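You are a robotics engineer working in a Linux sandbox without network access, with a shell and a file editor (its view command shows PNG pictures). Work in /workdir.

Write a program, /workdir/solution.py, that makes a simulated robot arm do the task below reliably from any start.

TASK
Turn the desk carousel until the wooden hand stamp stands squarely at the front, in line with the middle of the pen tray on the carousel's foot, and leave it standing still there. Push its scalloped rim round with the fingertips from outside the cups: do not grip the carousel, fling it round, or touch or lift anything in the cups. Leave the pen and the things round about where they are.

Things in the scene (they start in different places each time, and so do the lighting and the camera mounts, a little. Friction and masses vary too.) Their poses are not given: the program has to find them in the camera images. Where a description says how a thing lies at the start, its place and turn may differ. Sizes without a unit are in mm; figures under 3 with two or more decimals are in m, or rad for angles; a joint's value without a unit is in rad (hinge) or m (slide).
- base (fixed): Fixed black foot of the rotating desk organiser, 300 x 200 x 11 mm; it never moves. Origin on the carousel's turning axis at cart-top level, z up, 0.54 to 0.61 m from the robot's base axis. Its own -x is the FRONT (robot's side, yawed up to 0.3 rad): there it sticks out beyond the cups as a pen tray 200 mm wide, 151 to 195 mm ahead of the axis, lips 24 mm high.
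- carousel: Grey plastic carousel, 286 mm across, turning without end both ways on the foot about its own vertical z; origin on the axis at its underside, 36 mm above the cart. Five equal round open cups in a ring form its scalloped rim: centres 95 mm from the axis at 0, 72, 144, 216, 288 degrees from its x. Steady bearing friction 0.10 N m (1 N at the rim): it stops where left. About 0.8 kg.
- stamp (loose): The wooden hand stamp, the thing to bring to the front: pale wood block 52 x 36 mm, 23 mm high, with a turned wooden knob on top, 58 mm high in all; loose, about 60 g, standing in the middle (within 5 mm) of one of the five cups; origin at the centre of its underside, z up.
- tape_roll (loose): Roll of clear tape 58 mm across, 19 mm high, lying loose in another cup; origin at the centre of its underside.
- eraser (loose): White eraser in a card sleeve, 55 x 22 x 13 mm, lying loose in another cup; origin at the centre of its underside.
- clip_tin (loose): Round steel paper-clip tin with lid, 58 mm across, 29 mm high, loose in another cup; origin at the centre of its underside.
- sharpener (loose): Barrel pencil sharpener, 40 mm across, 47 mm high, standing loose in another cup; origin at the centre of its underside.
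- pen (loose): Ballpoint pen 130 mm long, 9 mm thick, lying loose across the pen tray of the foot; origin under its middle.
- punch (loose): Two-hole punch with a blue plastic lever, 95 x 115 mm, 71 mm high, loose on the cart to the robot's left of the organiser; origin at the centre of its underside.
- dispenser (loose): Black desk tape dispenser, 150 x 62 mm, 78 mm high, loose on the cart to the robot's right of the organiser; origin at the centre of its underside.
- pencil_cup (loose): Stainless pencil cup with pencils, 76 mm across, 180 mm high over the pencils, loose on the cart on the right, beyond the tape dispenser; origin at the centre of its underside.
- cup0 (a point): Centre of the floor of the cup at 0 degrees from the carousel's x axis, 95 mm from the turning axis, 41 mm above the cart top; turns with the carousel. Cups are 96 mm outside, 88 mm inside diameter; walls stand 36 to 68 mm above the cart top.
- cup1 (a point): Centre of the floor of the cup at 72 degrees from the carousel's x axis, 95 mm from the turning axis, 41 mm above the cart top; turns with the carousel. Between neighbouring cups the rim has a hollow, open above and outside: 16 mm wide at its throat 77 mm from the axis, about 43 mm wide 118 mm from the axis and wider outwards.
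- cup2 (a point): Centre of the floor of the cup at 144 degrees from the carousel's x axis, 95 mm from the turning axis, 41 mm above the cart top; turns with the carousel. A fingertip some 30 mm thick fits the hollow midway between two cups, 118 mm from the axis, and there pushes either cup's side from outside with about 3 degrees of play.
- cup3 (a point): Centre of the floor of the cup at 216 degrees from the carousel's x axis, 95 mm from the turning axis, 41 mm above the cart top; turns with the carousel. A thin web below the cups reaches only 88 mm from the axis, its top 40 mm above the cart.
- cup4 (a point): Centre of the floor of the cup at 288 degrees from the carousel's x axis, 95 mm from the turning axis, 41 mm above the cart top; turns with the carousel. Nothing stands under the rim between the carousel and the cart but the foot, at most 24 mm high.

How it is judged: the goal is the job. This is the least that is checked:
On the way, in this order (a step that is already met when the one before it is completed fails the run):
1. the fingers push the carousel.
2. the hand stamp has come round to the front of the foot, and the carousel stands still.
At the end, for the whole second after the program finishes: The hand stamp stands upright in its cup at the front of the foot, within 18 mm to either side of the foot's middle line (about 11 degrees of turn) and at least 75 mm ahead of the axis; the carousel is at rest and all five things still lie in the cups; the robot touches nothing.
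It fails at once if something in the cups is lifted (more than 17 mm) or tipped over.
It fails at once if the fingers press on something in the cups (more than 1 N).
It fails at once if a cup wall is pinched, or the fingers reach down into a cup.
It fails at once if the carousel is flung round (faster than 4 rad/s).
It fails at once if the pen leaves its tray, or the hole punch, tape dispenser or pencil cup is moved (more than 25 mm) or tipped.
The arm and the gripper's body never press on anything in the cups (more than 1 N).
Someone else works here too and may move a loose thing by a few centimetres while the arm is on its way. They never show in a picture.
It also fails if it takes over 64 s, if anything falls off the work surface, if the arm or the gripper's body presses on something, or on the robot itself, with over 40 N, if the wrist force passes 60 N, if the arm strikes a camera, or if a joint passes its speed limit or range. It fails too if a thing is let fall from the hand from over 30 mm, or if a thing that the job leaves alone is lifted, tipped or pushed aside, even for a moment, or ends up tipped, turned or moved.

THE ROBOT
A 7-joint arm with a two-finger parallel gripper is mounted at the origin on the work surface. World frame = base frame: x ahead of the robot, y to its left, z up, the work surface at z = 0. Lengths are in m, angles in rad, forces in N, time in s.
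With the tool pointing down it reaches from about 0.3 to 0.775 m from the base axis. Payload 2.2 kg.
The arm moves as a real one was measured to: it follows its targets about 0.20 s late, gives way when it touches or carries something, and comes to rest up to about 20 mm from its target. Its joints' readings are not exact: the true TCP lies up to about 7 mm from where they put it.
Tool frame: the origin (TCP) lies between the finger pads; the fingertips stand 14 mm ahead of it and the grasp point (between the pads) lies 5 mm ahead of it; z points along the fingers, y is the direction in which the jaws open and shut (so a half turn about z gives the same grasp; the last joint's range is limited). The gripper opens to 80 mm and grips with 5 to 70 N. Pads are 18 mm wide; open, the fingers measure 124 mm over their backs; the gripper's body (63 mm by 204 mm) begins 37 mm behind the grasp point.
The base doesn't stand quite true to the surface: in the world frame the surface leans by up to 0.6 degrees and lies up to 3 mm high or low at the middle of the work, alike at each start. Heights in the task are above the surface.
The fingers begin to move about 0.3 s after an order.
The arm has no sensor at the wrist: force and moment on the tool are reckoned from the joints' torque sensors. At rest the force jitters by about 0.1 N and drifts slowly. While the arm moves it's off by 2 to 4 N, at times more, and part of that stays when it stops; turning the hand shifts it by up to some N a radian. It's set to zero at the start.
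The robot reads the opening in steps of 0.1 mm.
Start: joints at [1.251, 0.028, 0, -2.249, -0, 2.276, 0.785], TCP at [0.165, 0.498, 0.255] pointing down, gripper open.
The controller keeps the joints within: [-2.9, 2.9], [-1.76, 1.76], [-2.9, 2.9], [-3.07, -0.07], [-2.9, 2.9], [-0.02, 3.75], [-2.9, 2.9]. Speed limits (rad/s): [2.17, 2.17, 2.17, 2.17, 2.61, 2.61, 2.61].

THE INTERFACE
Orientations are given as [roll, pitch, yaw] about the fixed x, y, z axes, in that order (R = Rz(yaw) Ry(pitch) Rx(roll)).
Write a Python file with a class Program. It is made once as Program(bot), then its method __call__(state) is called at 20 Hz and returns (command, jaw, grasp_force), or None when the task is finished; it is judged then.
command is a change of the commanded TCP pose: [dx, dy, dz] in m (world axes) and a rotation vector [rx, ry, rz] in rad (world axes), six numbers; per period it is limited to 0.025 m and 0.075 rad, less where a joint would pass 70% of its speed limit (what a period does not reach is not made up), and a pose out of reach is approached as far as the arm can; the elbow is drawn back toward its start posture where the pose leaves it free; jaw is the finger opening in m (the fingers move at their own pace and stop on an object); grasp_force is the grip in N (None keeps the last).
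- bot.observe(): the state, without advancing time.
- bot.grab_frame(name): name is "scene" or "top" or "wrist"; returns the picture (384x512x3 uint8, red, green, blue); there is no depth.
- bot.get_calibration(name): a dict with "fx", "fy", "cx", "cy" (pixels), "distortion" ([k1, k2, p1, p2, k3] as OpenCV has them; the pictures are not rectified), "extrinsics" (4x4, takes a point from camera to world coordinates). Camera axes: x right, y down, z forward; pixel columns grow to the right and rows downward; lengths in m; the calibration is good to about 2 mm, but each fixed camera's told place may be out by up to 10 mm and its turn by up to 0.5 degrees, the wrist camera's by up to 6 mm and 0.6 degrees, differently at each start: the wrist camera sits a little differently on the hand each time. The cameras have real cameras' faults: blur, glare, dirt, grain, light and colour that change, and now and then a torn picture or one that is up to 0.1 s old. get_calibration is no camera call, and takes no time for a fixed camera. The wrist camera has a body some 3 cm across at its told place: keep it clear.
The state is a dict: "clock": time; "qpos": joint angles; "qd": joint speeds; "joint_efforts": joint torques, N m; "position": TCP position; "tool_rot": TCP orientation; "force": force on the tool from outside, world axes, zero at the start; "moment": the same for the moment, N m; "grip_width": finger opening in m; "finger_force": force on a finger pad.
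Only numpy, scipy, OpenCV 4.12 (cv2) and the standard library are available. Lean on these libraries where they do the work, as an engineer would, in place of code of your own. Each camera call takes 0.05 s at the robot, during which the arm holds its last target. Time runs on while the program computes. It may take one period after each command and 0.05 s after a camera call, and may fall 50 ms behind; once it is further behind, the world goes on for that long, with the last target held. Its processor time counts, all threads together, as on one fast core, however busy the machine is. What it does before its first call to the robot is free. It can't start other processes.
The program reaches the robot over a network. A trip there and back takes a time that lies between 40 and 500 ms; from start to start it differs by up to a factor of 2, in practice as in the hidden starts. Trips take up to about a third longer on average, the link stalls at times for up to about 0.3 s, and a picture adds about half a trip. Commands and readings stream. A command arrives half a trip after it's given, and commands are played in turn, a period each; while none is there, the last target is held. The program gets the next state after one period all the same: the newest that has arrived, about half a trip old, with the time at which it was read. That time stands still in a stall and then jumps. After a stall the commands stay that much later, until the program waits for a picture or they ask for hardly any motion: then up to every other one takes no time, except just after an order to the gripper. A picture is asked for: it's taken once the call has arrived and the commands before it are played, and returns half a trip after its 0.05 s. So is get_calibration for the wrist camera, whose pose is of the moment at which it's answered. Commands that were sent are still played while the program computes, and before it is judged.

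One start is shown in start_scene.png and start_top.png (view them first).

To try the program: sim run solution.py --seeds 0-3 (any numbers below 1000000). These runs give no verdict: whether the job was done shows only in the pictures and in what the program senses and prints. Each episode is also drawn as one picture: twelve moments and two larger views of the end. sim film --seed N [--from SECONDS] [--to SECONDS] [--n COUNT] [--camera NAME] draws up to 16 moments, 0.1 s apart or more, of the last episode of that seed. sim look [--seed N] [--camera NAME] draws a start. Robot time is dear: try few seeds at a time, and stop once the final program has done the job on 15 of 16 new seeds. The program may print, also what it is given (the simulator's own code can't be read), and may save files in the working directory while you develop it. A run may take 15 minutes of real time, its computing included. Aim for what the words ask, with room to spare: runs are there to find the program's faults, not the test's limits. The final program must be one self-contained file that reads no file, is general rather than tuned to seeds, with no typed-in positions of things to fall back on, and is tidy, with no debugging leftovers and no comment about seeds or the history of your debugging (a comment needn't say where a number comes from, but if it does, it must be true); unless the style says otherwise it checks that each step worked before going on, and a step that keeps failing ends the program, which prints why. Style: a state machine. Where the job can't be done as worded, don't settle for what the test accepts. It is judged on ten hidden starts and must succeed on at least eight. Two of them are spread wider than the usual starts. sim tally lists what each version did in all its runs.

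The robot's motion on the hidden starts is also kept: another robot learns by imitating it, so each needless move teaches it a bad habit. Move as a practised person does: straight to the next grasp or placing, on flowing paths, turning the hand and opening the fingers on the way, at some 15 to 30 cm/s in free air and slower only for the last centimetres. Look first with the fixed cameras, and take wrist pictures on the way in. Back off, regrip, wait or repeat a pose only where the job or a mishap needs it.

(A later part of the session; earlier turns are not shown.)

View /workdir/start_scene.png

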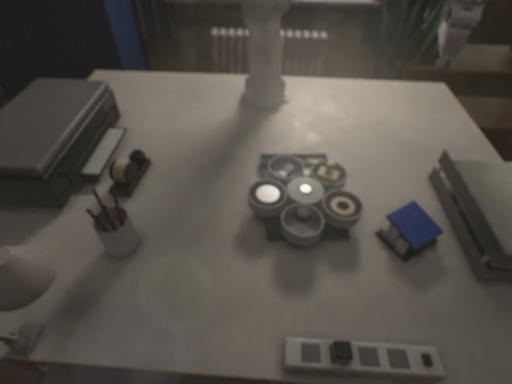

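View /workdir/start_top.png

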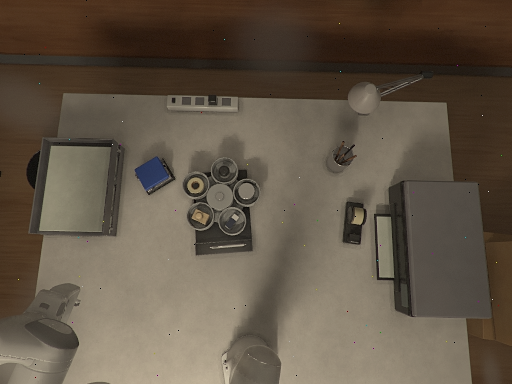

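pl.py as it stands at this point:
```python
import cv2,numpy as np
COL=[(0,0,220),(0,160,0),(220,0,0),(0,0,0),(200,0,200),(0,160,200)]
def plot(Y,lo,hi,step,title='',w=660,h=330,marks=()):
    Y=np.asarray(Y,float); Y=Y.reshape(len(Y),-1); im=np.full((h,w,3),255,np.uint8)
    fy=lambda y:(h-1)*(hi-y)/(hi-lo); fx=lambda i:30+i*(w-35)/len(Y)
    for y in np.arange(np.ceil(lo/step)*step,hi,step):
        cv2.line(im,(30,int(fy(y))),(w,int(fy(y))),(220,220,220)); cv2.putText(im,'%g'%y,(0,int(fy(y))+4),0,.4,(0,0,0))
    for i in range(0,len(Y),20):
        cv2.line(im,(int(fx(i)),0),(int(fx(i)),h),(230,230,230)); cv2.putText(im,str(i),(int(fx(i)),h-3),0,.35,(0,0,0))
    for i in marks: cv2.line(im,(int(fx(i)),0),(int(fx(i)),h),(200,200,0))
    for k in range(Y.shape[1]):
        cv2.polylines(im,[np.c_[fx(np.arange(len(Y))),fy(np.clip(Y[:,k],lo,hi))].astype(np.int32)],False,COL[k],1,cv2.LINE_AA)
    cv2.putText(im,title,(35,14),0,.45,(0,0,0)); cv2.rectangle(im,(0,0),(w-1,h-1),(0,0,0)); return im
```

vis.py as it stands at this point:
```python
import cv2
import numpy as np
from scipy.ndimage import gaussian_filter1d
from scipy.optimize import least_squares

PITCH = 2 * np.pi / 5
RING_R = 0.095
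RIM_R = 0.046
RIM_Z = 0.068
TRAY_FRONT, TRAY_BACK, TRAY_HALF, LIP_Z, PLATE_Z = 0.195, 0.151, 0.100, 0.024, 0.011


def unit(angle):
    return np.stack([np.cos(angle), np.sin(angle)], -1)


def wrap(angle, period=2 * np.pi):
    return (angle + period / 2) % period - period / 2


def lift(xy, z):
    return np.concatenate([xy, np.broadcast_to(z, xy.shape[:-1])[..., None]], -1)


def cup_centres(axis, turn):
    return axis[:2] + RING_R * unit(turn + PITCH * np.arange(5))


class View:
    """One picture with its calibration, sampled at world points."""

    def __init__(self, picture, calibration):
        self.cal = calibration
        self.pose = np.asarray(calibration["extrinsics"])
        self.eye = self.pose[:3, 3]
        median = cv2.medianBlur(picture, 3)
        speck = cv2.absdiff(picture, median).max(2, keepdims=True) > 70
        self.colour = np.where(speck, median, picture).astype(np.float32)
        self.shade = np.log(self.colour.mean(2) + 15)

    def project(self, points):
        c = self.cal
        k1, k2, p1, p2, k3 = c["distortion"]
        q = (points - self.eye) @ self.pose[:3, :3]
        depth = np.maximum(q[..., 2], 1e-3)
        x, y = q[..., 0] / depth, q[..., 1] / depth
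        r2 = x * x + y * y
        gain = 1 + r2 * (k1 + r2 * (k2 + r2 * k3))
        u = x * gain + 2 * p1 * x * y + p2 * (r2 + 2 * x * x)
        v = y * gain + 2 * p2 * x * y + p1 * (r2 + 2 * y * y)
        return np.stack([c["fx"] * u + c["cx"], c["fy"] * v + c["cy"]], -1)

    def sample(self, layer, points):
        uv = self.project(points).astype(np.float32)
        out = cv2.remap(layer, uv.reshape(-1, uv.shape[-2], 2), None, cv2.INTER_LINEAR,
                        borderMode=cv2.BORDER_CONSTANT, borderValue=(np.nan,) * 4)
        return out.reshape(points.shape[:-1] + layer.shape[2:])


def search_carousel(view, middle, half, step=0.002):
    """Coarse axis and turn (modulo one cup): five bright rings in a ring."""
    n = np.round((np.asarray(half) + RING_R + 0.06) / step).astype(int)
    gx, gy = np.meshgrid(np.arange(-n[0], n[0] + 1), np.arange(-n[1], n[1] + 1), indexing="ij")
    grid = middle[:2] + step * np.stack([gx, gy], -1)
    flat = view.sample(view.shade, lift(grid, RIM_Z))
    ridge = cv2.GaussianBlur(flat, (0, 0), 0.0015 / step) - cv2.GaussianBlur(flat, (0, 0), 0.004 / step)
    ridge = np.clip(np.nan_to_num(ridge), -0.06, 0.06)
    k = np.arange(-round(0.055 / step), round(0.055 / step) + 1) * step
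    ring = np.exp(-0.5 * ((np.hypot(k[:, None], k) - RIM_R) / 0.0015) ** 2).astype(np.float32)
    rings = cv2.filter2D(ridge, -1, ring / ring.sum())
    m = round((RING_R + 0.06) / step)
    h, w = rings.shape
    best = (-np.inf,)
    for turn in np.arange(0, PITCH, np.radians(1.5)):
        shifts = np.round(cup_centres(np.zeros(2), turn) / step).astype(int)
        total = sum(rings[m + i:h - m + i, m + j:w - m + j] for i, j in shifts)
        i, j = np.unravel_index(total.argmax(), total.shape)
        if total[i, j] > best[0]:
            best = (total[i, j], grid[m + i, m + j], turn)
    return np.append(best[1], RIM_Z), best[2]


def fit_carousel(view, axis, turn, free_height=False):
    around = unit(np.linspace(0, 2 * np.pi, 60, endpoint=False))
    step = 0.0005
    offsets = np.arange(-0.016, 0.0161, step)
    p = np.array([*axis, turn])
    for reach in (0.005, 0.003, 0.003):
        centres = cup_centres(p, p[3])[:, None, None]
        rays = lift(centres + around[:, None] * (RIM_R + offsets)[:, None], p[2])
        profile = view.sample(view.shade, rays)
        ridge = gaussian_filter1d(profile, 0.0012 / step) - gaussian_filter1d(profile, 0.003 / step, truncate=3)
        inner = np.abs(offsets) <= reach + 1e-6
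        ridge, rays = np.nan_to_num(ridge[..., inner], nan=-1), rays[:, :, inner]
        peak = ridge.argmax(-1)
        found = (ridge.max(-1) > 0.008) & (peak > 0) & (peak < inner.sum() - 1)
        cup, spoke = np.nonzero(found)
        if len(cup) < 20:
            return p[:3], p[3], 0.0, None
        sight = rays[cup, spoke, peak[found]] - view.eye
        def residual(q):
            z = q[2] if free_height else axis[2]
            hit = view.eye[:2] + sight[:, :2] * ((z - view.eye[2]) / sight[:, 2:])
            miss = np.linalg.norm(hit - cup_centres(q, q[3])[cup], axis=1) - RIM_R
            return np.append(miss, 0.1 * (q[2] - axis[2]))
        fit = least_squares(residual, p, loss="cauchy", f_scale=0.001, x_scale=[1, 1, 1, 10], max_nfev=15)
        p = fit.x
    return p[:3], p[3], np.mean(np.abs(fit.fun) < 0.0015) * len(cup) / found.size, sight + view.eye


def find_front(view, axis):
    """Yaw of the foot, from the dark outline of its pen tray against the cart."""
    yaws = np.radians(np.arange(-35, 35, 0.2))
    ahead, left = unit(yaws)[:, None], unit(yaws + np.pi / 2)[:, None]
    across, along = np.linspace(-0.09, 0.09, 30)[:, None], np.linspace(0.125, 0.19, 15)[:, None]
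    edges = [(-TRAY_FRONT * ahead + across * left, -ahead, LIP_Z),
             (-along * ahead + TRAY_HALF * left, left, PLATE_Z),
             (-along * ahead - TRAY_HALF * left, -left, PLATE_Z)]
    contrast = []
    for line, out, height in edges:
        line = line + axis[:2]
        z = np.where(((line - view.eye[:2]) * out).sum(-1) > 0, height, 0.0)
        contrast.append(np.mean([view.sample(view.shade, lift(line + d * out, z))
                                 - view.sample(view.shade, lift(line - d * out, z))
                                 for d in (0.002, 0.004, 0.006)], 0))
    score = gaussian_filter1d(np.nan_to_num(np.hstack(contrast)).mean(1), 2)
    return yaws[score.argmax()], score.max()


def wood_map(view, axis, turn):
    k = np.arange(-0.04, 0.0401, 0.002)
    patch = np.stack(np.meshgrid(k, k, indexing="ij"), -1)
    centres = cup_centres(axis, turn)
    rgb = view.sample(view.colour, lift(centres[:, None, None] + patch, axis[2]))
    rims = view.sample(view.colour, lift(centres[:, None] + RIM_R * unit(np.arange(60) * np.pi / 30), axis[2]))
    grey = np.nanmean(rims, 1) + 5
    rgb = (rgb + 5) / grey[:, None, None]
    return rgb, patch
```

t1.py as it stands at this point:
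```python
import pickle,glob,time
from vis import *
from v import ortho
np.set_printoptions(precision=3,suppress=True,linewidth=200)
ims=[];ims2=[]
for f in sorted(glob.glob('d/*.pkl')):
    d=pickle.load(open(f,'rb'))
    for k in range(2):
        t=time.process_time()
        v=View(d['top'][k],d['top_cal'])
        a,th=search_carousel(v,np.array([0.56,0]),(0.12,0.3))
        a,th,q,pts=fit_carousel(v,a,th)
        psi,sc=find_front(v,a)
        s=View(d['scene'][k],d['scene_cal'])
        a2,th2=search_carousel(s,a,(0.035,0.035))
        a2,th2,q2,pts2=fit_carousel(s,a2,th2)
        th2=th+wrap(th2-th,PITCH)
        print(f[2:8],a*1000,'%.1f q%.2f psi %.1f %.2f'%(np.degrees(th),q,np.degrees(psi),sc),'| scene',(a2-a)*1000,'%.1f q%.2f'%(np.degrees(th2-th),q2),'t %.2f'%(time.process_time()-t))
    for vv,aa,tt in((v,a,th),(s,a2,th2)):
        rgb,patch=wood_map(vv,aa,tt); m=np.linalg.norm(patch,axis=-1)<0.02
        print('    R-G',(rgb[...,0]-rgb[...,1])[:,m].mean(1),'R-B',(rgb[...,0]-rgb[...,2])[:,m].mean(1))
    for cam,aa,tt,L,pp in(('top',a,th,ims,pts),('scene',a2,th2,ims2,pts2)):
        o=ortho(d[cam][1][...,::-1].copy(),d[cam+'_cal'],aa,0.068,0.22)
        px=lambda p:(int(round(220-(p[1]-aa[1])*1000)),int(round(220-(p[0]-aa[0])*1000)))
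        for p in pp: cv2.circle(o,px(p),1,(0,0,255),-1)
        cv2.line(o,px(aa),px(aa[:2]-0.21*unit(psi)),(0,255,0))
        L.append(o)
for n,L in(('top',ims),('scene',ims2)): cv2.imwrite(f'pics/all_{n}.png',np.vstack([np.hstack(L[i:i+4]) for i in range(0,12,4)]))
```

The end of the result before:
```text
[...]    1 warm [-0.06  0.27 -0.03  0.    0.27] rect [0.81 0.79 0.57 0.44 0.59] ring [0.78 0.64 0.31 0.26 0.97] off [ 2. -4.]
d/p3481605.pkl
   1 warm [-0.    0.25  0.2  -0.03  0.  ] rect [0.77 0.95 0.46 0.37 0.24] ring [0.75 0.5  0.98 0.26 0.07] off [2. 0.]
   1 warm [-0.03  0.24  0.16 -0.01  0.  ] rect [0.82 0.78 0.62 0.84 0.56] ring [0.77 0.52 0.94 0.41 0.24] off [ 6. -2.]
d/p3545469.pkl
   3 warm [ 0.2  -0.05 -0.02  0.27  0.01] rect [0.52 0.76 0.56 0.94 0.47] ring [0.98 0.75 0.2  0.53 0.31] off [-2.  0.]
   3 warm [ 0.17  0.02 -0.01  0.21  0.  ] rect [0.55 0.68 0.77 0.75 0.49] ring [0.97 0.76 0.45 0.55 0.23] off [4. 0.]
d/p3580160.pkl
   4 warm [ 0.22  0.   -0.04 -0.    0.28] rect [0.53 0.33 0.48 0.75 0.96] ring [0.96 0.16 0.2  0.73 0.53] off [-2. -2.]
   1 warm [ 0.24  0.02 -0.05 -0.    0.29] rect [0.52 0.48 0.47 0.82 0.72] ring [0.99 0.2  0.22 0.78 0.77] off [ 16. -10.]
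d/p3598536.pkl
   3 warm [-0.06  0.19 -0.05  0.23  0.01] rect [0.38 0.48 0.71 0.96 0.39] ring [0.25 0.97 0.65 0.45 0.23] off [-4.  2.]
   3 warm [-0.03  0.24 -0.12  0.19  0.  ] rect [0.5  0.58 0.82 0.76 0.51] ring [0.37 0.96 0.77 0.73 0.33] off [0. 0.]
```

```bash
cd /workdir; cat > solution.py <<'E'
"""Turn the desk carousel until the hand stamp stands at the front of its foot.

The fixed cameras find the carousel, the stamp and the pen tray; one wrist picture
pins down a hollow of the rim; the closed fingertips go down into that hollow and
sweep the carousel round in one stroke; the fixed cameras check the result.

Angles about the carousel's axis are world angles: the robot's side is near pi.
A hand pose is (x, y, z, yaw) of the TCP, with the tool pointing down.
"""
from collections import deque, namedtuple
from enum import Enum, auto

import cv2
import numpy as np
from scipy.ndimage import gaussian_filter1d
from scipy.optimize import least_squares
from scipy.spatial.transform import Rotation

PERIOD = 0.05

# The organiser.
PITCH = 2 * np.pi / 5
RING_R = 0.095                    # axis to cup centre
RIM_R, RIM_Z = 0.046, 0.068       # middle of the top of a cup's wall
BLOCK_Z = 0.064                   # top of the stamp's block
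TRAY_FRONT, TRAY_HALF, LIP_Z, PLATE_Z = 0.195, 0.100, 0.024, 0.011
SEARCH_MIDDLE, SEARCH_HALF = np.array([0.56, 0.0]), (0.12, 0.32)

# The hand. Its long side lies along the radius, so that it passes beside the stamp's knob.
TIP = 0.014                       # fingertips ahead of the TCP
HOVER_R, ENTRY_R, PUSH_R = 0.118, 0.128, 0.120
HOVER_Z, CLEAR_Z = 0.22, 0.16
DEPTH, SEATED_DEPTH = 0.017, 0.008    # fingertips below the rims: aimed for, and least
PLAY = np.radians(4.5)            # middle of a hollow to touching a cup
LAG = np.radians(2.0)             # the hand comes to rest this far short of its target
FRICTION_SAG = 0.005              # the hand rides low when drawn in, high when reaching out
GRIP = 10.0
BUMP_FORCE = 15.0

# Where the fingers may be on the rim: clear of the pencil cup at the back right,
# within the last joint's range, and at the end out of the scene camera's way.
START_SECTOR = np.radians([20.0, 242.0])
END_SECTOR = np.radians([48.0, 242.0])

TURN_TOLERANCE = np.radians(3.0)
SIDE_TOLERANCE = 0.010
MIN_SUPPORT = {"top": 0.45, "scene": 0.3, "wrist": 0.2, "partly hidden": 0.2}
MAX_LOOKS, MAX_NUDGES, MAX_ROUNDS = 4, 3, 3


# ---------------------------------------------------------------- geometry

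def unit(angle):
    return np.stack([np.cos(angle), np.sin(angle)], -1)


def wrap(angle, period=2 * np.pi):
    return (angle + period / 2) % period - period / 2


def lift(xy, z):
    return np.concatenate([xy, np.broadcast_to(z, xy.shape[:-1])[..., None]], -1)


def grid(half_x, half_y, step):
    ticks = [step * np.arange(-round(h / step), round(h / step) + 1) for h in (half_x, half_y)]
    return np.stack(np.meshgrid(*ticks, indexing="ij"), -1)


def cup_centres(axis, turn):
    return axis[:2] + RING_R * unit(turn + PITCH * np.arange(5))


def tool_matrix(state):
    matrix = np.eye(4)
    matrix[:3, :3] = Rotation.from_euler("xyz", state["tool_rot"]).as_matrix()
    matrix[:3, 3] = state["position"]
    return matrix


# ---------------------------------------------------------------- vision

# Axis at rim height, angle of one cup, and the share of the five rims that was seen there.
Fit = namedtuple("Fit", "axis turn support")


class View:
    """One picture with its calibration, sampled at world points."""

    def __init__(self, picture, calibration):
        self.calibration = calibration
        self.pose = np.asarray(calibration["extrinsics"])
        self.eye = self.pose[:3, 3]
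        median = cv2.medianBlur(picture, 3)
        speck = cv2.absdiff(picture, median).max(2, keepdims=True) > 70
        self.colour = np.where(speck, median, picture).astype(np.float32) + 5
        self.shade = np.log(self.colour.mean(2) + 10)

    def project(self, points):
        c = self.calibration
        k1, k2, p1, p2, k3 = c["distortion"]
        local = (points - self.eye) @ self.pose[:3, :3]
        depth = np.maximum(local[..., 2], 0.01)
        x, y = local[..., 0] / depth, local[..., 1] / depth
        r2 = x * x + y * y
        gain = 1 + r2 * (k1 + r2 * (k2 + r2 * k3))
        u = x * gain + 2 * p1 * x * y + p2 * (r2 + 2 * x * x)
        v = y * gain + 2 * p2 * x * y + p1 * (r2 + 2 * y * y)
        return np.stack([c["fx"] * u + c["cx"], c["fy"] * v + c["cy"]], -1)

    def sample(self, layer, points):
        """The layer's values at the points; NaN outside the picture."""
        uv = self.project(points).astype(np.float32).reshape(-1, points.shape[-2], 2)
        values = cv2.remap(layer, uv, None, cv2.INTER_LINEAR,
                           borderMode=cv2.BORDER_CONSTANT, borderValue=(np.nan,) * 4)
        return values.reshape(points.shape[:-1] + layer.shape[2:])


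def search_rims(view, middle, half, near, spread):
    """Coarse (x, y, z, turn) that puts the five rims on bright rings."""
    step, margin = 0.002, 78
    places = middle[:2] + grid(half[0] + margin * step, half[1] + margin * step, step)
    flat = view.sample(view.shade, lift(places, RIM_Z))
    ridge = cv2.GaussianBlur(flat, (0, 0), 0.0015 / step) - cv2.GaussianBlur(flat, (0, 0), 0.004 / step)
    ridge = np.clip(np.nan_to_num(ridge), -0.06, 0.06)
    radius = np.linalg.norm(grid(0.054, 0.054, step), axis=-1)
    rings = cv2.filter2D(ridge, -1, np.exp(-0.5 * ((radius - RIM_R) / 0.0015) ** 2))
    rows, columns = np.array(rings.shape) - margin
    candidates = []
    for turn in near + np.arange(-spread, spread, np.radians(1.5)):
        shifts = np.round(cup_centres(np.zeros(2), turn) / step).astype(int)
        total = sum(rings[margin + i:rows + i, margin + j:columns + j] for i, j in shifts)
        i, j = np.unravel_index(total.argmax(), total.shape)
        candidates.append((total[i, j], *places[margin + i, margin + j], RIM_Z, turn))
    return np.array(max(candidates)[1:])


def find_carousel(view, middle, half, near=0.0, spread=PITCH / 2, free=(0, 1, 3)):
    """Search for the rims, then fit the `free` ones of (x, y, z, turn) to their crests."""
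    params, free = search_rims(view, middle, half, near, spread), list(free)
    spokes = unit(np.linspace(0, 2 * np.pi, 60, endpoint=False))[:, None]
    step = 0.0005
    offsets = step * np.arange(-32, 33)

    def misses(values, cup, sight):
        trial = params.copy()
        trial[free] = values
        hits = view.eye[:2] + sight[:, :2] * (trial[2] - view.eye[2]) / sight[:, 2:]
        return np.linalg.norm(hits - cup_centres(trial, trial[3])[cup], axis=1) - RIM_R

    for reach in (0.005, 0.003, 0.003):
        centres = cup_centres(params, params[3])[:, None, None]
        rays = lift(centres + spokes * (RIM_R + offsets)[:, None], params[2])
        profile = view.sample(view.shade, rays)
        ridge = (gaussian_filter1d(profile, 0.0012 / step)
                 - gaussian_filter1d(profile, 0.003 / step, truncate=3))
        close = np.abs(offsets) < reach + step / 2
        ridge, rays = np.nan_to_num(ridge[..., close], nan=-1), rays[:, :, close]
        crest = ridge.argmax(-1)
        found = (ridge.max(-1) > 0.008) & (crest > 0) & (crest < close.sum() - 1)
        cup, spoke = np.nonzero(found)
        if len(cup) < 20:
            return Fit(params[:3], params[3], 0.0)
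        result = least_squares(misses, params[free], args=(cup, rays[cup, spoke, crest[found]] - view.eye),
                               loss="cauchy", f_scale=0.001, x_scale="jac", max_nfev=15)
        params[free] = result.x
    return Fit(params[:3], params[3], np.sum(np.abs(result.fun) < 0.0015) / found.size)


def find_front(view, axis):
    """Direction of the foot's front, from the dark outline of the pen tray; None if unclear."""
    angles = np.pi + np.radians(np.arange(-35, 35, 0.2))
    ahead, side = unit(angles)[:, None], unit(angles + np.pi / 2)[:, None]
    across, along = np.linspace(-0.09, 0.09, 30)[:, None], np.linspace(0.125, 0.19, 15)[:, None]
    contrast = []
    for edge, outward, height in ((TRAY_FRONT * ahead + across * side, ahead, LIP_Z),
                                  (along * ahead + TRAY_HALF * side, side, PLATE_Z),
                                  (along * ahead - TRAY_HALF * side, -side, PLATE_Z)):
        edge = edge + axis[:2]
        # A side that faces away from the camera is outlined by its upper edge.
        z = np.where(((edge - view.eye[:2]) * outward).sum(-1) > 0, height, 0.0)
        contrast.append(np.mean([view.sample(view.shade, lift(edge + gap * outward, z))
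                                 - view.sample(view.shade, lift(edge - gap * outward, z))
                                 for gap in (0.002, 0.004, 0.006)], 0))
    score = gaussian_filter1d(np.nan_to_num(np.hstack(contrast)).mean(1), 2)
    return angles[score.argmax()] if score.max() > 0.15 else None


def rate_cups(view, fit):
    """Per cup: how much it looks like the stamp, and the best block's offset from its centre.

    Only the stamp and the tape roll are warm in colour; one is a block, the other a ring.
    """
    step = 0.002
    shape, patch = grid(0.034, 0.034, step), grid(0.05, 0.05, step)
    shape_r, patch_r = np.linalg.norm(shape, axis=-1), np.linalg.norm(patch, axis=-1)
    masks = [(shape_r > 0.013) & (shape_r < 0.029)]
    masks += [(np.abs(shape @ unit(a)) < 0.026) & (np.abs(shape @ unit(a + np.pi / 2)) < 0.018)
              for a in np.linspace(0, np.pi, 12, endpoint=False)]
    ring, *blocks = [cv2.GaussianBlur(mask.astype(np.float32), (0, 0), 1.2) for mask in masks]
    rim = RIM_R * unit(np.linspace(0, 2 * np.pi, 60, endpoint=False))
    shifts = grid(0.016, 0.016, step)
    scores, offsets = [], []
    for centre in cup_centres(fit.axis, fit.turn):
        grey = view.sample(view.colour, lift(centre + rim, RIM_Z)).mean(0)
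        red, _, blue = cv2.split(np.nan_to_num(view.sample(view.colour, lift(centre + patch, BLOCK_Z)) / grey))
        warmth = np.clip((red - blue)[patch_r < 0.025].mean(), 0, 0.2)
        wood = red - 0.7 * blue
        wood[patch_r >= 0.04] = np.median(wood[(patch_r > 0.034) & (patch_r < 0.04)])
        match = np.max([cv2.matchTemplate(wood, block, cv2.TM_CCOEFF_NORMED) for block in blocks], 0)
        is_ring = cv2.matchTemplate(wood, ring, cv2.TM_CCOEFF_NORMED).max() > 0.87
        scores.append(0.0 if is_ring else warmth * match.max())
        offsets.append(np.average(shifts, (0, 1), np.exp(50 * (match - match.max()))))
    return np.array(scores), np.array(offsets)


def clear_winner(scores):
    second, best = np.sort(scores)[-2:]
    return int(scores.argmax()) if best > max(0.04, 2 * second) else None


# ---------------------------------------------------------------- motion

def progress(cruise_time, ease_in, ease_out):
    """Share of a path covered after each period, with smooth speed ramps at both ends."""
    total = max(cruise_time + (ease_in + ease_out) / 2, 0.6)
    t = (np.arange(np.ceil(total / PERIOD)) + 0.5) * PERIOD
    speed = smooth(t / ease_in) * smooth((len(t) * PERIOD - t) / ease_out)
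    return np.cumsum(speed) / speed.sum()


def smooth(share):
    share = np.clip(share, 0, 1)
    return share * share * (3 - 2 * share)


class Servo:
    """Turns wanted hand poses into commands, and trims out the arm's error across its path.

    Readings come late, so each is compared with the nearest point of the recent path
    and with the trim that was in force there.
    """

    def __init__(self, state):
        self.rebase(state, np.pi / 2)

    def rebase(self, state, yaw_near):
        """Take the pose of the resting arm as the start of the next path."""
        yaw = yaw_near + wrap(state["tool_rot"][2] - yaw_near)
        self.pose = np.append(state["position"], yaw)
        self.sent = self.pose.copy()
        self.trim = np.zeros(3)
        self.recent = deque([(self.pose[:3], self.trim)] * 2, maxlen=26)

    def command(self, pose, state, precise):
        sag = 0.0
        if precise:
            self.trim = self.trim + np.clip(0.2 * (self.needed_trim(state) - self.trim), -0.001, 0.001)
            self.trim = np.clip(self.trim, -0.025, 0.025)
            reach_speed = (np.linalg.norm(pose[:2]) - np.linalg.norm(self.pose[:2])) / PERIOD
            sag = -FRICTION_SAG * np.tanh(reach_speed / 0.04)
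        self.recent.append((pose[:3], self.trim))
        target = pose + np.append(self.trim, 0) + [0, 0, sag, 0]
        dx, dy, dz, turn = target - self.sent
        self.pose, self.sent = pose, target
        return np.array([dx, dy, dz, 0, 0, turn])

    def needed_trim(self, state):
        path, trims = map(np.array, zip(*self.recent))
        legs = np.diff(path, axis=0)
        shares = ((state["position"] - path[:-1]) * legs).sum(1) / ((legs ** 2).sum(1) + 1e-12)
        errors = path[:-1] + np.clip(shares, 0, 1)[:, None] * legs - state["position"]
        nearest = np.linalg.norm(errors, axis=1).argmin()
        return trims[nearest] + errors[nearest]


def choose_stroke(axis, turn, goal, hand):
    """The hollow to use, as (its angle now, the turn to make), with the least travel."""
    shortest = wrap(goal - turn)
    options = []
    for sweep in (shortest, shortest - np.copysign(2 * np.pi, shortest)):
        # Hollows are counted from the stamp's cup in the direction of the turn. The one
        # just behind it is left out: pushing there brings the hand close to the knob.
        for count in range(4):
            end = (goal + np.copysign((count + 0.5) * PITCH, sweep)) % (2 * np.pi)
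            start = end - sweep
            outside = sum(abs(angle - np.clip(angle, *sector))
                          for angle, sector in ((start, START_SECTOR), (end, END_SECTOR)))
            travel = np.linalg.norm(axis[:2] + HOVER_R * unit(start) - hand[:2]) + 2 * PUSH_R * abs(sweep)
            options.append((travel + 5 * outside + (0.05 if count == 0 else 0), start, sweep))
    return min(options)[1:]


# ---------------------------------------------------------------- the job

class Step(Enum):
    SURVEY = auto()
    APPROACH = auto()
    SIGHT = auto()
    DESCEND = auto()
    SEAT = auto()
    PUSH = auto()
    GAUGE = auto()
    WITHDRAW = auto()
    VERIFY = auto()
    END = auto()


class Program:
    """State machine. Each step may queue hand poses, which are played before the next step."""

    def __init__(self, bot):
        cv2.setNumThreads(1)
        self.bot = bot
        self.handlers = {
            Step.SURVEY: self.survey, Step.APPROACH: self.approach, Step.SIGHT: self.sight,
            Step.DESCEND: self.descend, Step.SEAT: self.seat, Step.PUSH: self.push,
            Step.GAUGE: self.gauge, Step.WITHDRAW: self.withdraw, Step.VERIFY: self.verify,
        }
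        self.step = Step.SURVEY
        self.queue = deque()
        self.state = self.servo = self.mount = None
        self.axes = {}                # the axis as each fixed camera sees it
        self.axis = None              # the axis as the hand finds it
        self.front = None             # direction of the foot's middle line
        self.turn = self.goal = None  # angle of the stamp's cup: now, and wanted
        self.hollow = None            # angle of the hollow in use, less self.turn
        self.sweep = 0.0              # turn still to make
        self.finger = None            # angle of the fingertips
        self.aim = 0.0                # correction to the stroke's end, from gauging
        self.free_force = None        # force reading in free air; set only while near the rim
        self.trouble = "the stamp is not at the front"
        self.rounds = self.sightings = self.waits = self.nudges = 0

    def __call__(self, state):
        self.state = state
        if self.free_force is not None and np.linalg.norm(state["force"] - self.free_force) > BUMP_FORCE:
            self.queue.clear()
            self.step = self.mishap("the hand bumped into something")
        while not self.queue:
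            if self.step is Step.END:
                return None
            self.step = self.handlers[self.step]()
        command = self.servo.command(self.queue.popleft(), self.state, self.free_force is not None)
        return command, 0.0, GRIP

    # Steps

    def survey(self):
        """Find the carousel, the foot's front and the stamp with the fixed cameras."""
        wrist = self.bot.get_calibration("wrist")
        self.state = self.bot.observe()
        self.mount = dict(wrist, extrinsics=np.linalg.inv(tool_matrix(self.state)) @ wrist["extrinsics"])
        self.servo = Servo(self.state)
        for _ in range(MAX_LOOKS):
            top = self.look("top")
            fit = find_carousel(top, SEARCH_MIDDLE, SEARCH_HALF)
            self.front = find_front(top, fit.axis)
            if fit.support < MIN_SUPPORT["top"] or self.front is None:
                continue
            scores, offsets = rate_cups(top, fit)
            self.axes = {"top": fit.axis}
            scene = self.look("scene")
            second = find_carousel(scene, fit.axis, (0.04, 0.04), fit.turn, np.radians(6))
            if second.support >= MIN_SUPPORT["scene"]:
                self.axes = {"scene": second.axis, **self.axes}
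                scores = scores + rate_cups(scene, second)[0]
            cup = clear_winner(scores)
            if cup is not None:
                self.axis = np.mean(list(self.axes.values()), 0)
                self.place_stamp(fit.turn + cup * PITCH, offsets[cup])
                return Step.APPROACH
        return self.stop("the carousel, its pen tray and the stamp could not all be made out")

    def approach(self):
        """Fly to a point above the chosen hollow, closing the fingers on the way."""
        if self.rounds == MAX_ROUNDS:
            return self.stop(f"{self.trouble} after {MAX_ROUNDS} tries")
        self.rounds += 1
        self.sightings = self.waits = self.nudges = 0
        self.aim = 0.0
        self.finger, self.sweep = choose_stroke(self.axis, self.turn, self.goal, self.servo.pose)
        self.turn = self.goal - self.sweep
        self.hollow = self.finger - self.turn
        self.fly(self.rim_pose(self.finger, HOVER_R, HOVER_Z))
        return Step.SIGHT

    def sight(self):
        """Find the carousel from the hand, which removes the fixed cameras' errors."""
        self.sightings += 1
        picture = self.bot.grab_frame("wrist")
        self.state = self.bot.observe()
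        view = View(picture, dict(self.mount, extrinsics=tool_matrix(self.state) @ self.mount["extrinsics"]))
        fit = find_carousel(view, self.axis, (0.03, 0.03), self.turn, np.radians(18), free=(0, 1, 2, 3))
        seen = fit.support >= MIN_SUPPORT["wrist"] and abs(fit.axis[2] - RIM_Z) < 0.02
        if seen and np.abs(self.state["qd"]).max() < 0.1:
            # The measured height is about as uncertain as the nominal one.
            self.axis = np.append(fit.axis[:2], (fit.axis[2] + RIM_Z) / 2)
            self.turn, self.sweep = fit.turn, self.goal - fit.turn
            return Step.DESCEND
        if self.sightings > MAX_LOOKS:
            return self.stop("the wrist camera could not make out the cups")
        if not seen and self.sightings > 1:
            shift = 0.015 * self.sightings
            self.fly(self.rim_pose(self.finger, HOVER_R - shift, HOVER_Z + shift))
        return Step.SIGHT

    def descend(self):
        """Go down into the wide outer part of the hollow, lining up in the upper half."""
        self.servo.rebase(self.state, self.servo.pose[3])
        self.free_force = self.state["force"]
        self.finger = self.turn + self.hollow
        start, end = self.servo.pose, self.rim_pose(self.finger, ENTRY_R, self.push_height())
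        for share in progress((start[2] - end[2]) / 0.2, 0.3, 0.9):
            lined_up = smooth(share / 0.5)
            self.queue.append(start + (end - start) * [lined_up, lined_up, share, lined_up])
        return Step.SEAT

    def seat(self):
        """Push only once the readings show the fingertips below the rims."""
        if self.state["position"][2] - TIP < self.axis[2] - SEATED_DEPTH:
            return Step.PUSH
        self.waits += 1
        if self.waits * PERIOD > 2.0:
            return self.mishap("the fingertips did not get down into the hollow")
        self.hold(1)
        return Step.SEAT

    def push(self):
        """Sweep the fingertips round the axis, the hand turning with the carousel."""
        start = self.finger
        self.finger = self.goal + self.hollow + np.copysign(PLAY + LAG, self.sweep) + self.aim
        arc = self.finger - start
        radius = np.linalg.norm(self.servo.pose[:2] - self.axis[:2])
        for share in progress(abs(arc) / 1.1, 0.6, 0.9):
            inward = smooth(share * max(abs(arc) / 0.3, 1))
            self.queue.append(self.rim_pose(start + share * arc, radius + inward * (PUSH_R - radius),
                                            self.push_height()))
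        self.hold(4)
        return Step.GAUGE

    def gauge(self):
        """With the fingertips still in the hollow, see whether the turn needs a nudge."""
        fit = next((fit for _, fit in self.watch()), None)
        if fit is None:
            return Step.WITHDRAW
        error = self.goal - fit.turn
        if TURN_TOLERANCE < abs(error) < np.radians(20) and self.nudges < MAX_NUDGES:
            self.nudges += 1
            self.aim += error
            self.sweep = error
            return Step.PUSH
        return Step.WITHDRAW

    def withdraw(self):
        """Ease off the cup toward the middle of the hollow while rising clear."""
        self.free_force = None
        start = self.servo.pose
        x, y = start[:2] - self.axis[:2]
        angle = self.finger + wrap(np.arctan2(y, x) - self.finger)
        end = self.rim_pose(angle - np.copysign(PLAY, self.sweep), ENTRY_R, max(CLEAR_Z, start[2]))
        shares = progress((end[2] - start[2]) / 0.2, 0.6, 0.4)
        for tick, share in enumerate(shares, 1):
            eased = smooth(tick * PERIOD / 0.35)
            self.queue.append(start + (end - start) * [eased, eased, share, eased])
        self.hold(2)
        return Step.VERIFY

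    def verify(self):
        """With the hand clear, see where the stamp really stands."""
        for _ in range(MAX_LOOKS):
            for view, fit in self.watch():
                scores, offsets = rate_cups(view, fit)
                cup = clear_winner(scores)
                if cup is None:
                    continue
                self.place_stamp(fit.turn + cup * PITCH, offsets[cup])
                side = RING_R * wrap(self.turn - self.goal)
                if abs(side) > SIDE_TOLERANCE:
                    return Step.APPROACH
                print(f"Done: the stamp stands at the front, {1000 * abs(side):.0f} mm off the middle line.")
                return Step.END
        return self.stop("the stamp could not be seen to check where it stands")

    # Helpers

    def look(self, camera):
        view = View(self.bot.grab_frame(camera), self.bot.get_calibration(camera))
        self.state = self.bot.observe()
        return view

    def watch(self):
        """Fresh views, one fixed camera after the other, in which the carousel's turn is clear."""
        for camera, axis in self.axes.items():
            view = self.look(camera)
            fit = find_carousel(view, axis, (0, 0), self.goal, free=(3,))
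            if fit.support >= MIN_SUPPORT["partly hidden"]:
                yield view, fit

    def place_stamp(self, turn, offset):
        """Note the angle of the stamp's cup, and the angle that puts the stamp on the middle line."""
        self.turn = turn
        self.goal = self.front - np.arcsin(offset @ unit(turn + np.pi / 2) / RING_R)

    def rim_pose(self, angle, radius, z):
        return np.array([*(self.axis[:2] + radius * unit(angle)), z, angle - np.pi / 2])

    def push_height(self):
        return self.axis[2] - DEPTH + TIP

    def fly(self, end):
        """Queue a straight move through free air that ends at rest."""
        start = self.servo.pose
        move = end - start
        wrist_turn = move[3] - (np.arctan2(end[1], end[0]) - np.arctan2(start[1], start[0]))
        cruise_time = max(np.linalg.norm(move[:3]) / 0.29, abs(move[3]) / 1.3, abs(wrist_turn) / 1.45)
        self.queue.extend(start + share * move for share in progress(cruise_time, 0.5, 0.7))
        self.hold(5)

    def hold(self, periods):
        self.queue.extend([self.queue[-1] if self.queue else self.servo.pose] * periods)

    def mishap(self, reason):
        print(f"Backing off: {reason}.")
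        self.trouble = reason
        return Step.WITHDRAW

    def stop(self, reason):
        print(f"Stopped: {reason}.")
        return Step.END
E
cat > dbg.py <<'E'

import pickle as _pk
_P=Program; _fc=find_carousel
def find_carousel(view,*a,**k):
    f=_fc(view,*a,**k); print('   fit',np.round(f.axis*1000,1),'%.1f q%.2f'%(np.degrees(f.turn),f.support)); return f
_rc=rate_cups
def rate_cups(v,f):
    s,o=_rc(v,f); print('   cups',np.round(s,3),np.round(o[s.argmax()]*1000,1)); return s,o
class _Bot:
    def __init__(s,b): s.b=b; s.pics=[]; s.n=0
    def observe(s): return s.b.observe()
    def get_calibration(s,n): return s.b.get_calibration(n)
    def grab_frame(s,n):
        im=s.b.grab_frame(n); st=s.b.observe(); s.pics.append((n,im,s.b.get_calibration(n) if n!='wrist' else None,st,s.n))
        if n=='wrist': print('   qd %.3f'%np.abs(st['qd']).max())
        return im
class Program(_P):
    def __init__(s,bot):
        super().__init__(_Bot(bot)); s.log=[]; s.ev=[]
        for k,h in list(s.handlers.items()):
            def w(h=h,k=k):
                r=h(); s.ev.append((k.name,len(s.log)))
                if not(k is Step.SEAT and r is Step.SEAT) and s.goal is not None:
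                    print('%.2f %s turn %.1f goal %.1f finger %.1f sweep %.1f'%(s.state['clock'],k.name,*np.degrees([s.turn,s.goal,s.finger or 0,s.sweep])))
                return r
            s.handlers[k]=w
    def __call__(s,st):
        r=super().__call__(st); s.bot.n=len(s.log)
        if r is None:
            name='%d'%(s.bot.pics[0][2]['extrinsics'][0,3]*1e6); print('log',name)
            _pk.dump(dict(log=s.log,ev=s.ev,pics=s.bot.pics,axis=s.axis,axes=s.axes,front=s.front,goal=s.goal,hollow=s.hollow,mount=s.mount),open('/workdir/r/%s.pkl'%name,'wb'))
        else: s.log.append((s.servo.pose.copy(),s.servo.sent.copy(),st,r[0]))
        return r
E
mkdir -p r; cat solution.py dbg.py > dev.py; sim run dev.py --seeds 0-2
```

```text
seed 0: ran (13.0 s, 0.07 s of it while the program computed)
  peaks (forces smoothed over 0.04 s; joint_speed as a share of its limit): {'wrist_N': 4.7, 'joint_speed': 0.48}
  printed:
       fit [593.4  -9.5  68. ] 16.5 q0.82
       cups [0.    0.076 0.    0.    0.   ] [ 1.7 -1.6]
       fit [574.5 -10.5  68. ] 16.5 q0.50
       cups [0.001 0.155 0.    0.    0.   ] [ 3.  -1.9]
    0.89 SURVEY turn 88.5 goal 192.0 finger 0.0 sweep 0.0
    0.89 APPROACH turn 88.5 goal 192.0 finger 124.5 sweep 103.5
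       qd 0.093
       fit [590.2 -17.2  73. ] 87.9 q0.42
    4.02 SIGHT turn 87.9 goal 192.0 finger 124.5 sweep 104.1
    4.02 DESCEND turn 87.9 goal 192.0 finger 123.9 sweep 104.1
    5.55 SEAT turn 87.9 goal 192.0 finger 123.9 sweep 104.1
    5.55 PUSH turn 87.9 goal 192.0 finger 234.5 sweep 104.1
       fit [574.5 -10.5  68. ] 189.0 q0.39
    8.70 GAUGE turn 87.9 goal 192.0 finger 234.5 sweep 3.0
    8.70 PUSH turn 87.9 goal 192.0 finger 237.5 sweep 3.0
       fit [574.5 -10.5  68. ] 192.8 q0.43
    10.11 GAUGE turn 87.9 goal 192.0 finger 237.5 sweep 3.0
    10.11 WITHDRAW turn 87.9 goal 192.0 finger 237.5 sweep 3.0
       fit [574.5 -10.5  68. ] 194.7 q0.50
       cups [0.148 0.    0.    0.    0.009] [-0.9  2.8]
    Done: the stamp stands at the front, 3 mm off the middle line.
    11.60 VERIFY turn 194.7 goal 192.8 finger 237.5 sweep 3.0
    log 342971
seed 1: ran (18.14 s, 0.08 s of it while the program computed)
  peaks (forces smoothed over 0.04 s; joint_speed as a share of its limit): {'wrist_N': 8.51, 'joint_speed': 0.54}
  printed:
       fit [509.5 -13.4  68. ] -9.1 q0.91
       cups [0.188 0.    0.002 0.    0.   ] [-1.5 -2.7]
       fit [522.3 -27.8  68. ] -9.3 q0.59
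       cups [0.164 0.    0.    0.    0.   ] [ 1.8 -2.6]
    0.87 SURVEY turn -9.1 goal 197.7 finger 0.0 sweep 0.0
    0.87 APPROACH turn 350.9 goal 197.7 finger 242.9 sweep -153.2
       qd 0.153
       fit [522.4 -38.6  71. ] 350.6 q0.50
    4.51 SIGHT turn 350.9 goal 197.7 finger 242.9 sweep -153.2
       qd 0.003
       fit [522.4 -39.   71.4] 350.5 q0.50
    4.83 SIGHT turn 350.5 goal 197.7 finger 242.9 sweep -152.8
    4.83 DESCEND turn 350.5 goal 197.7 finger 242.5 sweep -152.8
    6.39 SEAT turn 350.5 goal 197.7 finger 242.5 sweep -152.8
    6.39 PUSH turn 350.5 goal 197.7 finger 83.2 sweep -152.8
       fit [522.3 -27.8  68. ] 191.3 q0.34
    10.28 GAUGE turn 350.5 goal 197.7 finger 83.2 sweep 6.4
    10.28 PUSH turn 350.5 goal 197.7 finger 102.6 sweep 6.4
       fit [522.3 -27.8  68. ] 203.2 q0.41
    11.98 GAUGE turn 350.5 goal 197.7 finger 102.6 sweep -5.5
    11.98 PUSH turn 350.5 goal 197.7 finger 84.2 sweep -5.5
       fit [522.3 -27.8  68. ] 193.3 q0.38
    13.55 GAUGE turn 350.5 goal 197.7 finger 84.2 sweep 4.4
    13.55 PUSH turn 350.5 goal 197.7 finger 101.6 sweep 4.4
       fit [522.3 -27.8  68. ] 201.9 q0.41
    15.18 GAUGE turn 350.5 goal 197.7 finger 101.6 sweep 4.4
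    15.18 WITHDRAW turn 350.5 goal 197.7 finger 101.6 sweep 4.4
       fit [522.3 -27.8  68. ] 201.9 q0.51
       cups [0.173 0.    0.012 0.    0.   ] [5.1 4.4]
    Done: the stamp stands at the front, 8 mm off the middle line.
    16.75 VERIFY turn 201.9 goal 197.3 finger 101.6 sweep 4.4
    log 320610
seed 2: ran (16.93 s, 0.12 s of it while the program computed)
  peaks (forces smoothed over 0.04 s; joint_speed as a share of its limit): {'wrist_N': 12.93, 'joint_speed': 0.54}
  printed:
       fit [535.7  96.6  68. ] 23.0 q0.75
       cups [0.19  0.002 0.    0.005 0.   ] [-3.3  0.5]
       fit [524.6 100.1  68. ] 23.1 q0.61
       cups [0.155 0.023 0.    0.    0.   ] [-2.3 -0.6]
    1.19 SURVEY turn 23.0 goal 183.2 finger 0.0 sweep 0.0
    1.19 APPROACH turn 23.0 goal 183.2 finger 59.0 sweep 160.1
       qd 0.049
       fit [525.4  93.5  68.4] 21.6 q0.47
    4.34 SIGHT turn 21.6 goal 183.2 finger 59.0 sweep 161.5
    4.34 DESCEND turn 21.6 goal 183.2 finger 57.6 sweep 161.5
    6.07 SEAT turn 21.6 goal 183.2 finger 57.6 sweep 161.5
    6.07 PUSH turn 21.6 goal 183.2 finger 225.7 sweep 161.5
       fit [524.6 100.1  68. ] 186.5 q0.50
    10.30 GAUGE turn 21.6 goal 183.2 finger 225.7 sweep -3.4
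    10.30 PUSH turn 21.6 goal 183.2 finger 209.3 sweep -3.4
       fit [524.6 100.1  68. ] 176.3 q0.47
    12.08 GAUGE turn 21.6 goal 183.2 finger 209.3 sweep 6.9
    12.08 PUSH turn 21.6 goal 183.2 finger 229.2 sweep 6.9
       fit [524.6 100.1  68. ] 184.9 q0.48
    13.85 GAUGE turn 21.6 goal 183.2 finger 229.2 sweep 6.9
    13.85 WITHDRAW turn 21.6 goal 183.2 finger 229.2 sweep 6.9
       fit [524.6 100.1  68. ] 184.9 q0.53
       cups [0.129 0.002 0.    0.    0.006] [ 7.1 -2.1]
    Done: the stamp stands at the front, 4 mm off the middle line.
    15.42 VERIFY turn 184.9 goal 182.6 finger 229.2 sweep 6.9
    log 335595
seed 0 drawn, picture: /workdir/pics/film_18_0.png
seed 1 drawn, picture: /workdir/pics/film_18_1.png
seed 2 drawn, picture: /workdir/pics/film_18_2.png
3 run
```

```bash
cd /workdir; cat > an.py <<'E'
import pickle,glob,sys
from solution import *
from pl import plot
cols=[]
for n in sys.argv[1:]:
    d=pickle.load(open(f'r/{n}.pkl','rb')); log=d['log']; a=d['axis']
    C=np.array([l[0] for l in log]);S=np.array([l[1] for l in log]); M=np.array([l[2]['position'] for l in log]); F=np.array([l[2]['force'] for l in log]); R=np.array([l[2]['tool_rot'] for l in log])
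    pol=lambda P:(np.linalg.norm(P[:,:2]-a[:2],axis=1),np.arctan2(*(P[:,:2]-a[:2]).T[::-1])%(2*np.pi))
    mk=[e[1] for e in d['ev'] if e[0]!='SEAT']
    cols.append(np.vstack([plot(np.c_[pol(M)[0]-.12,pol(C)[0]-.12,M[:,2]-TIP-a[2]+DEPTH,C[:,2]-TIP-a[2]+DEPTH]*1000,-15,25,5,n+' r meas, r ref, z meas, z ref',marks=mk),
      plot(np.c_[S-C][:,:3]*1000,-15,15,5,'trim',marks=mk),
      plot(np.c_[F,np.degrees(wrap(R[:,2]+np.pi/2-pol(M)[1]))],-15,15,5,'force, yaw vs radial',marks=mk)]))
    for e,i in d['ev']:
        if e=='GAUGE':
            st=[p[3] for p in d['pics'] if p[4]==i][0]; r,an=pol(st['position'][None]); print(n,'gauge: r %.1f z %.1f  angle-ref %.1f  hollow-frame angle %.1f qd %.3f'%(r[0]*1000,(st['position'][2]-TIP)*1000,np.degrees(an[0]-pol(C)[1][i-1]),np.degrees(an[0]-d['hollow']),abs(st['qd']).max()))
cv2.imwrite('pics/plot.png',np.vstack([np.hstack((cols+[cols[0]*0]*2)[i:i+3]) for i in range(0,len(cols),3)]))
E
python3 an.py 342971 320610 335595
```

View /workdir/pics/plot.png

View /workdir/pics/film_18_2.png

```text
Traceback (most recent call last):
  File "/workdir/an.py", line 15, in <module>
    st=[p[3] for p in d['pics'] if p[4]==i][0]; r,an=pol(st['position'][None]); print(n,'gauge: r %.1f z %.1f  angle-ref %.1f  hollow-frame angle %.1f qd %.3f'%(r[0]*1000,(st['position'][2]-TIP)*1000,np.degrees(an[0]-pol(C)[1][i-1]),np.degrees(an[0]-d['hollow']),abs(st['qd']).max()))
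       ~~~~~~~~~~~~~~~~~~~~~~~~~~~~~~~~~~~~^^^
IndexError: list index out of range
```

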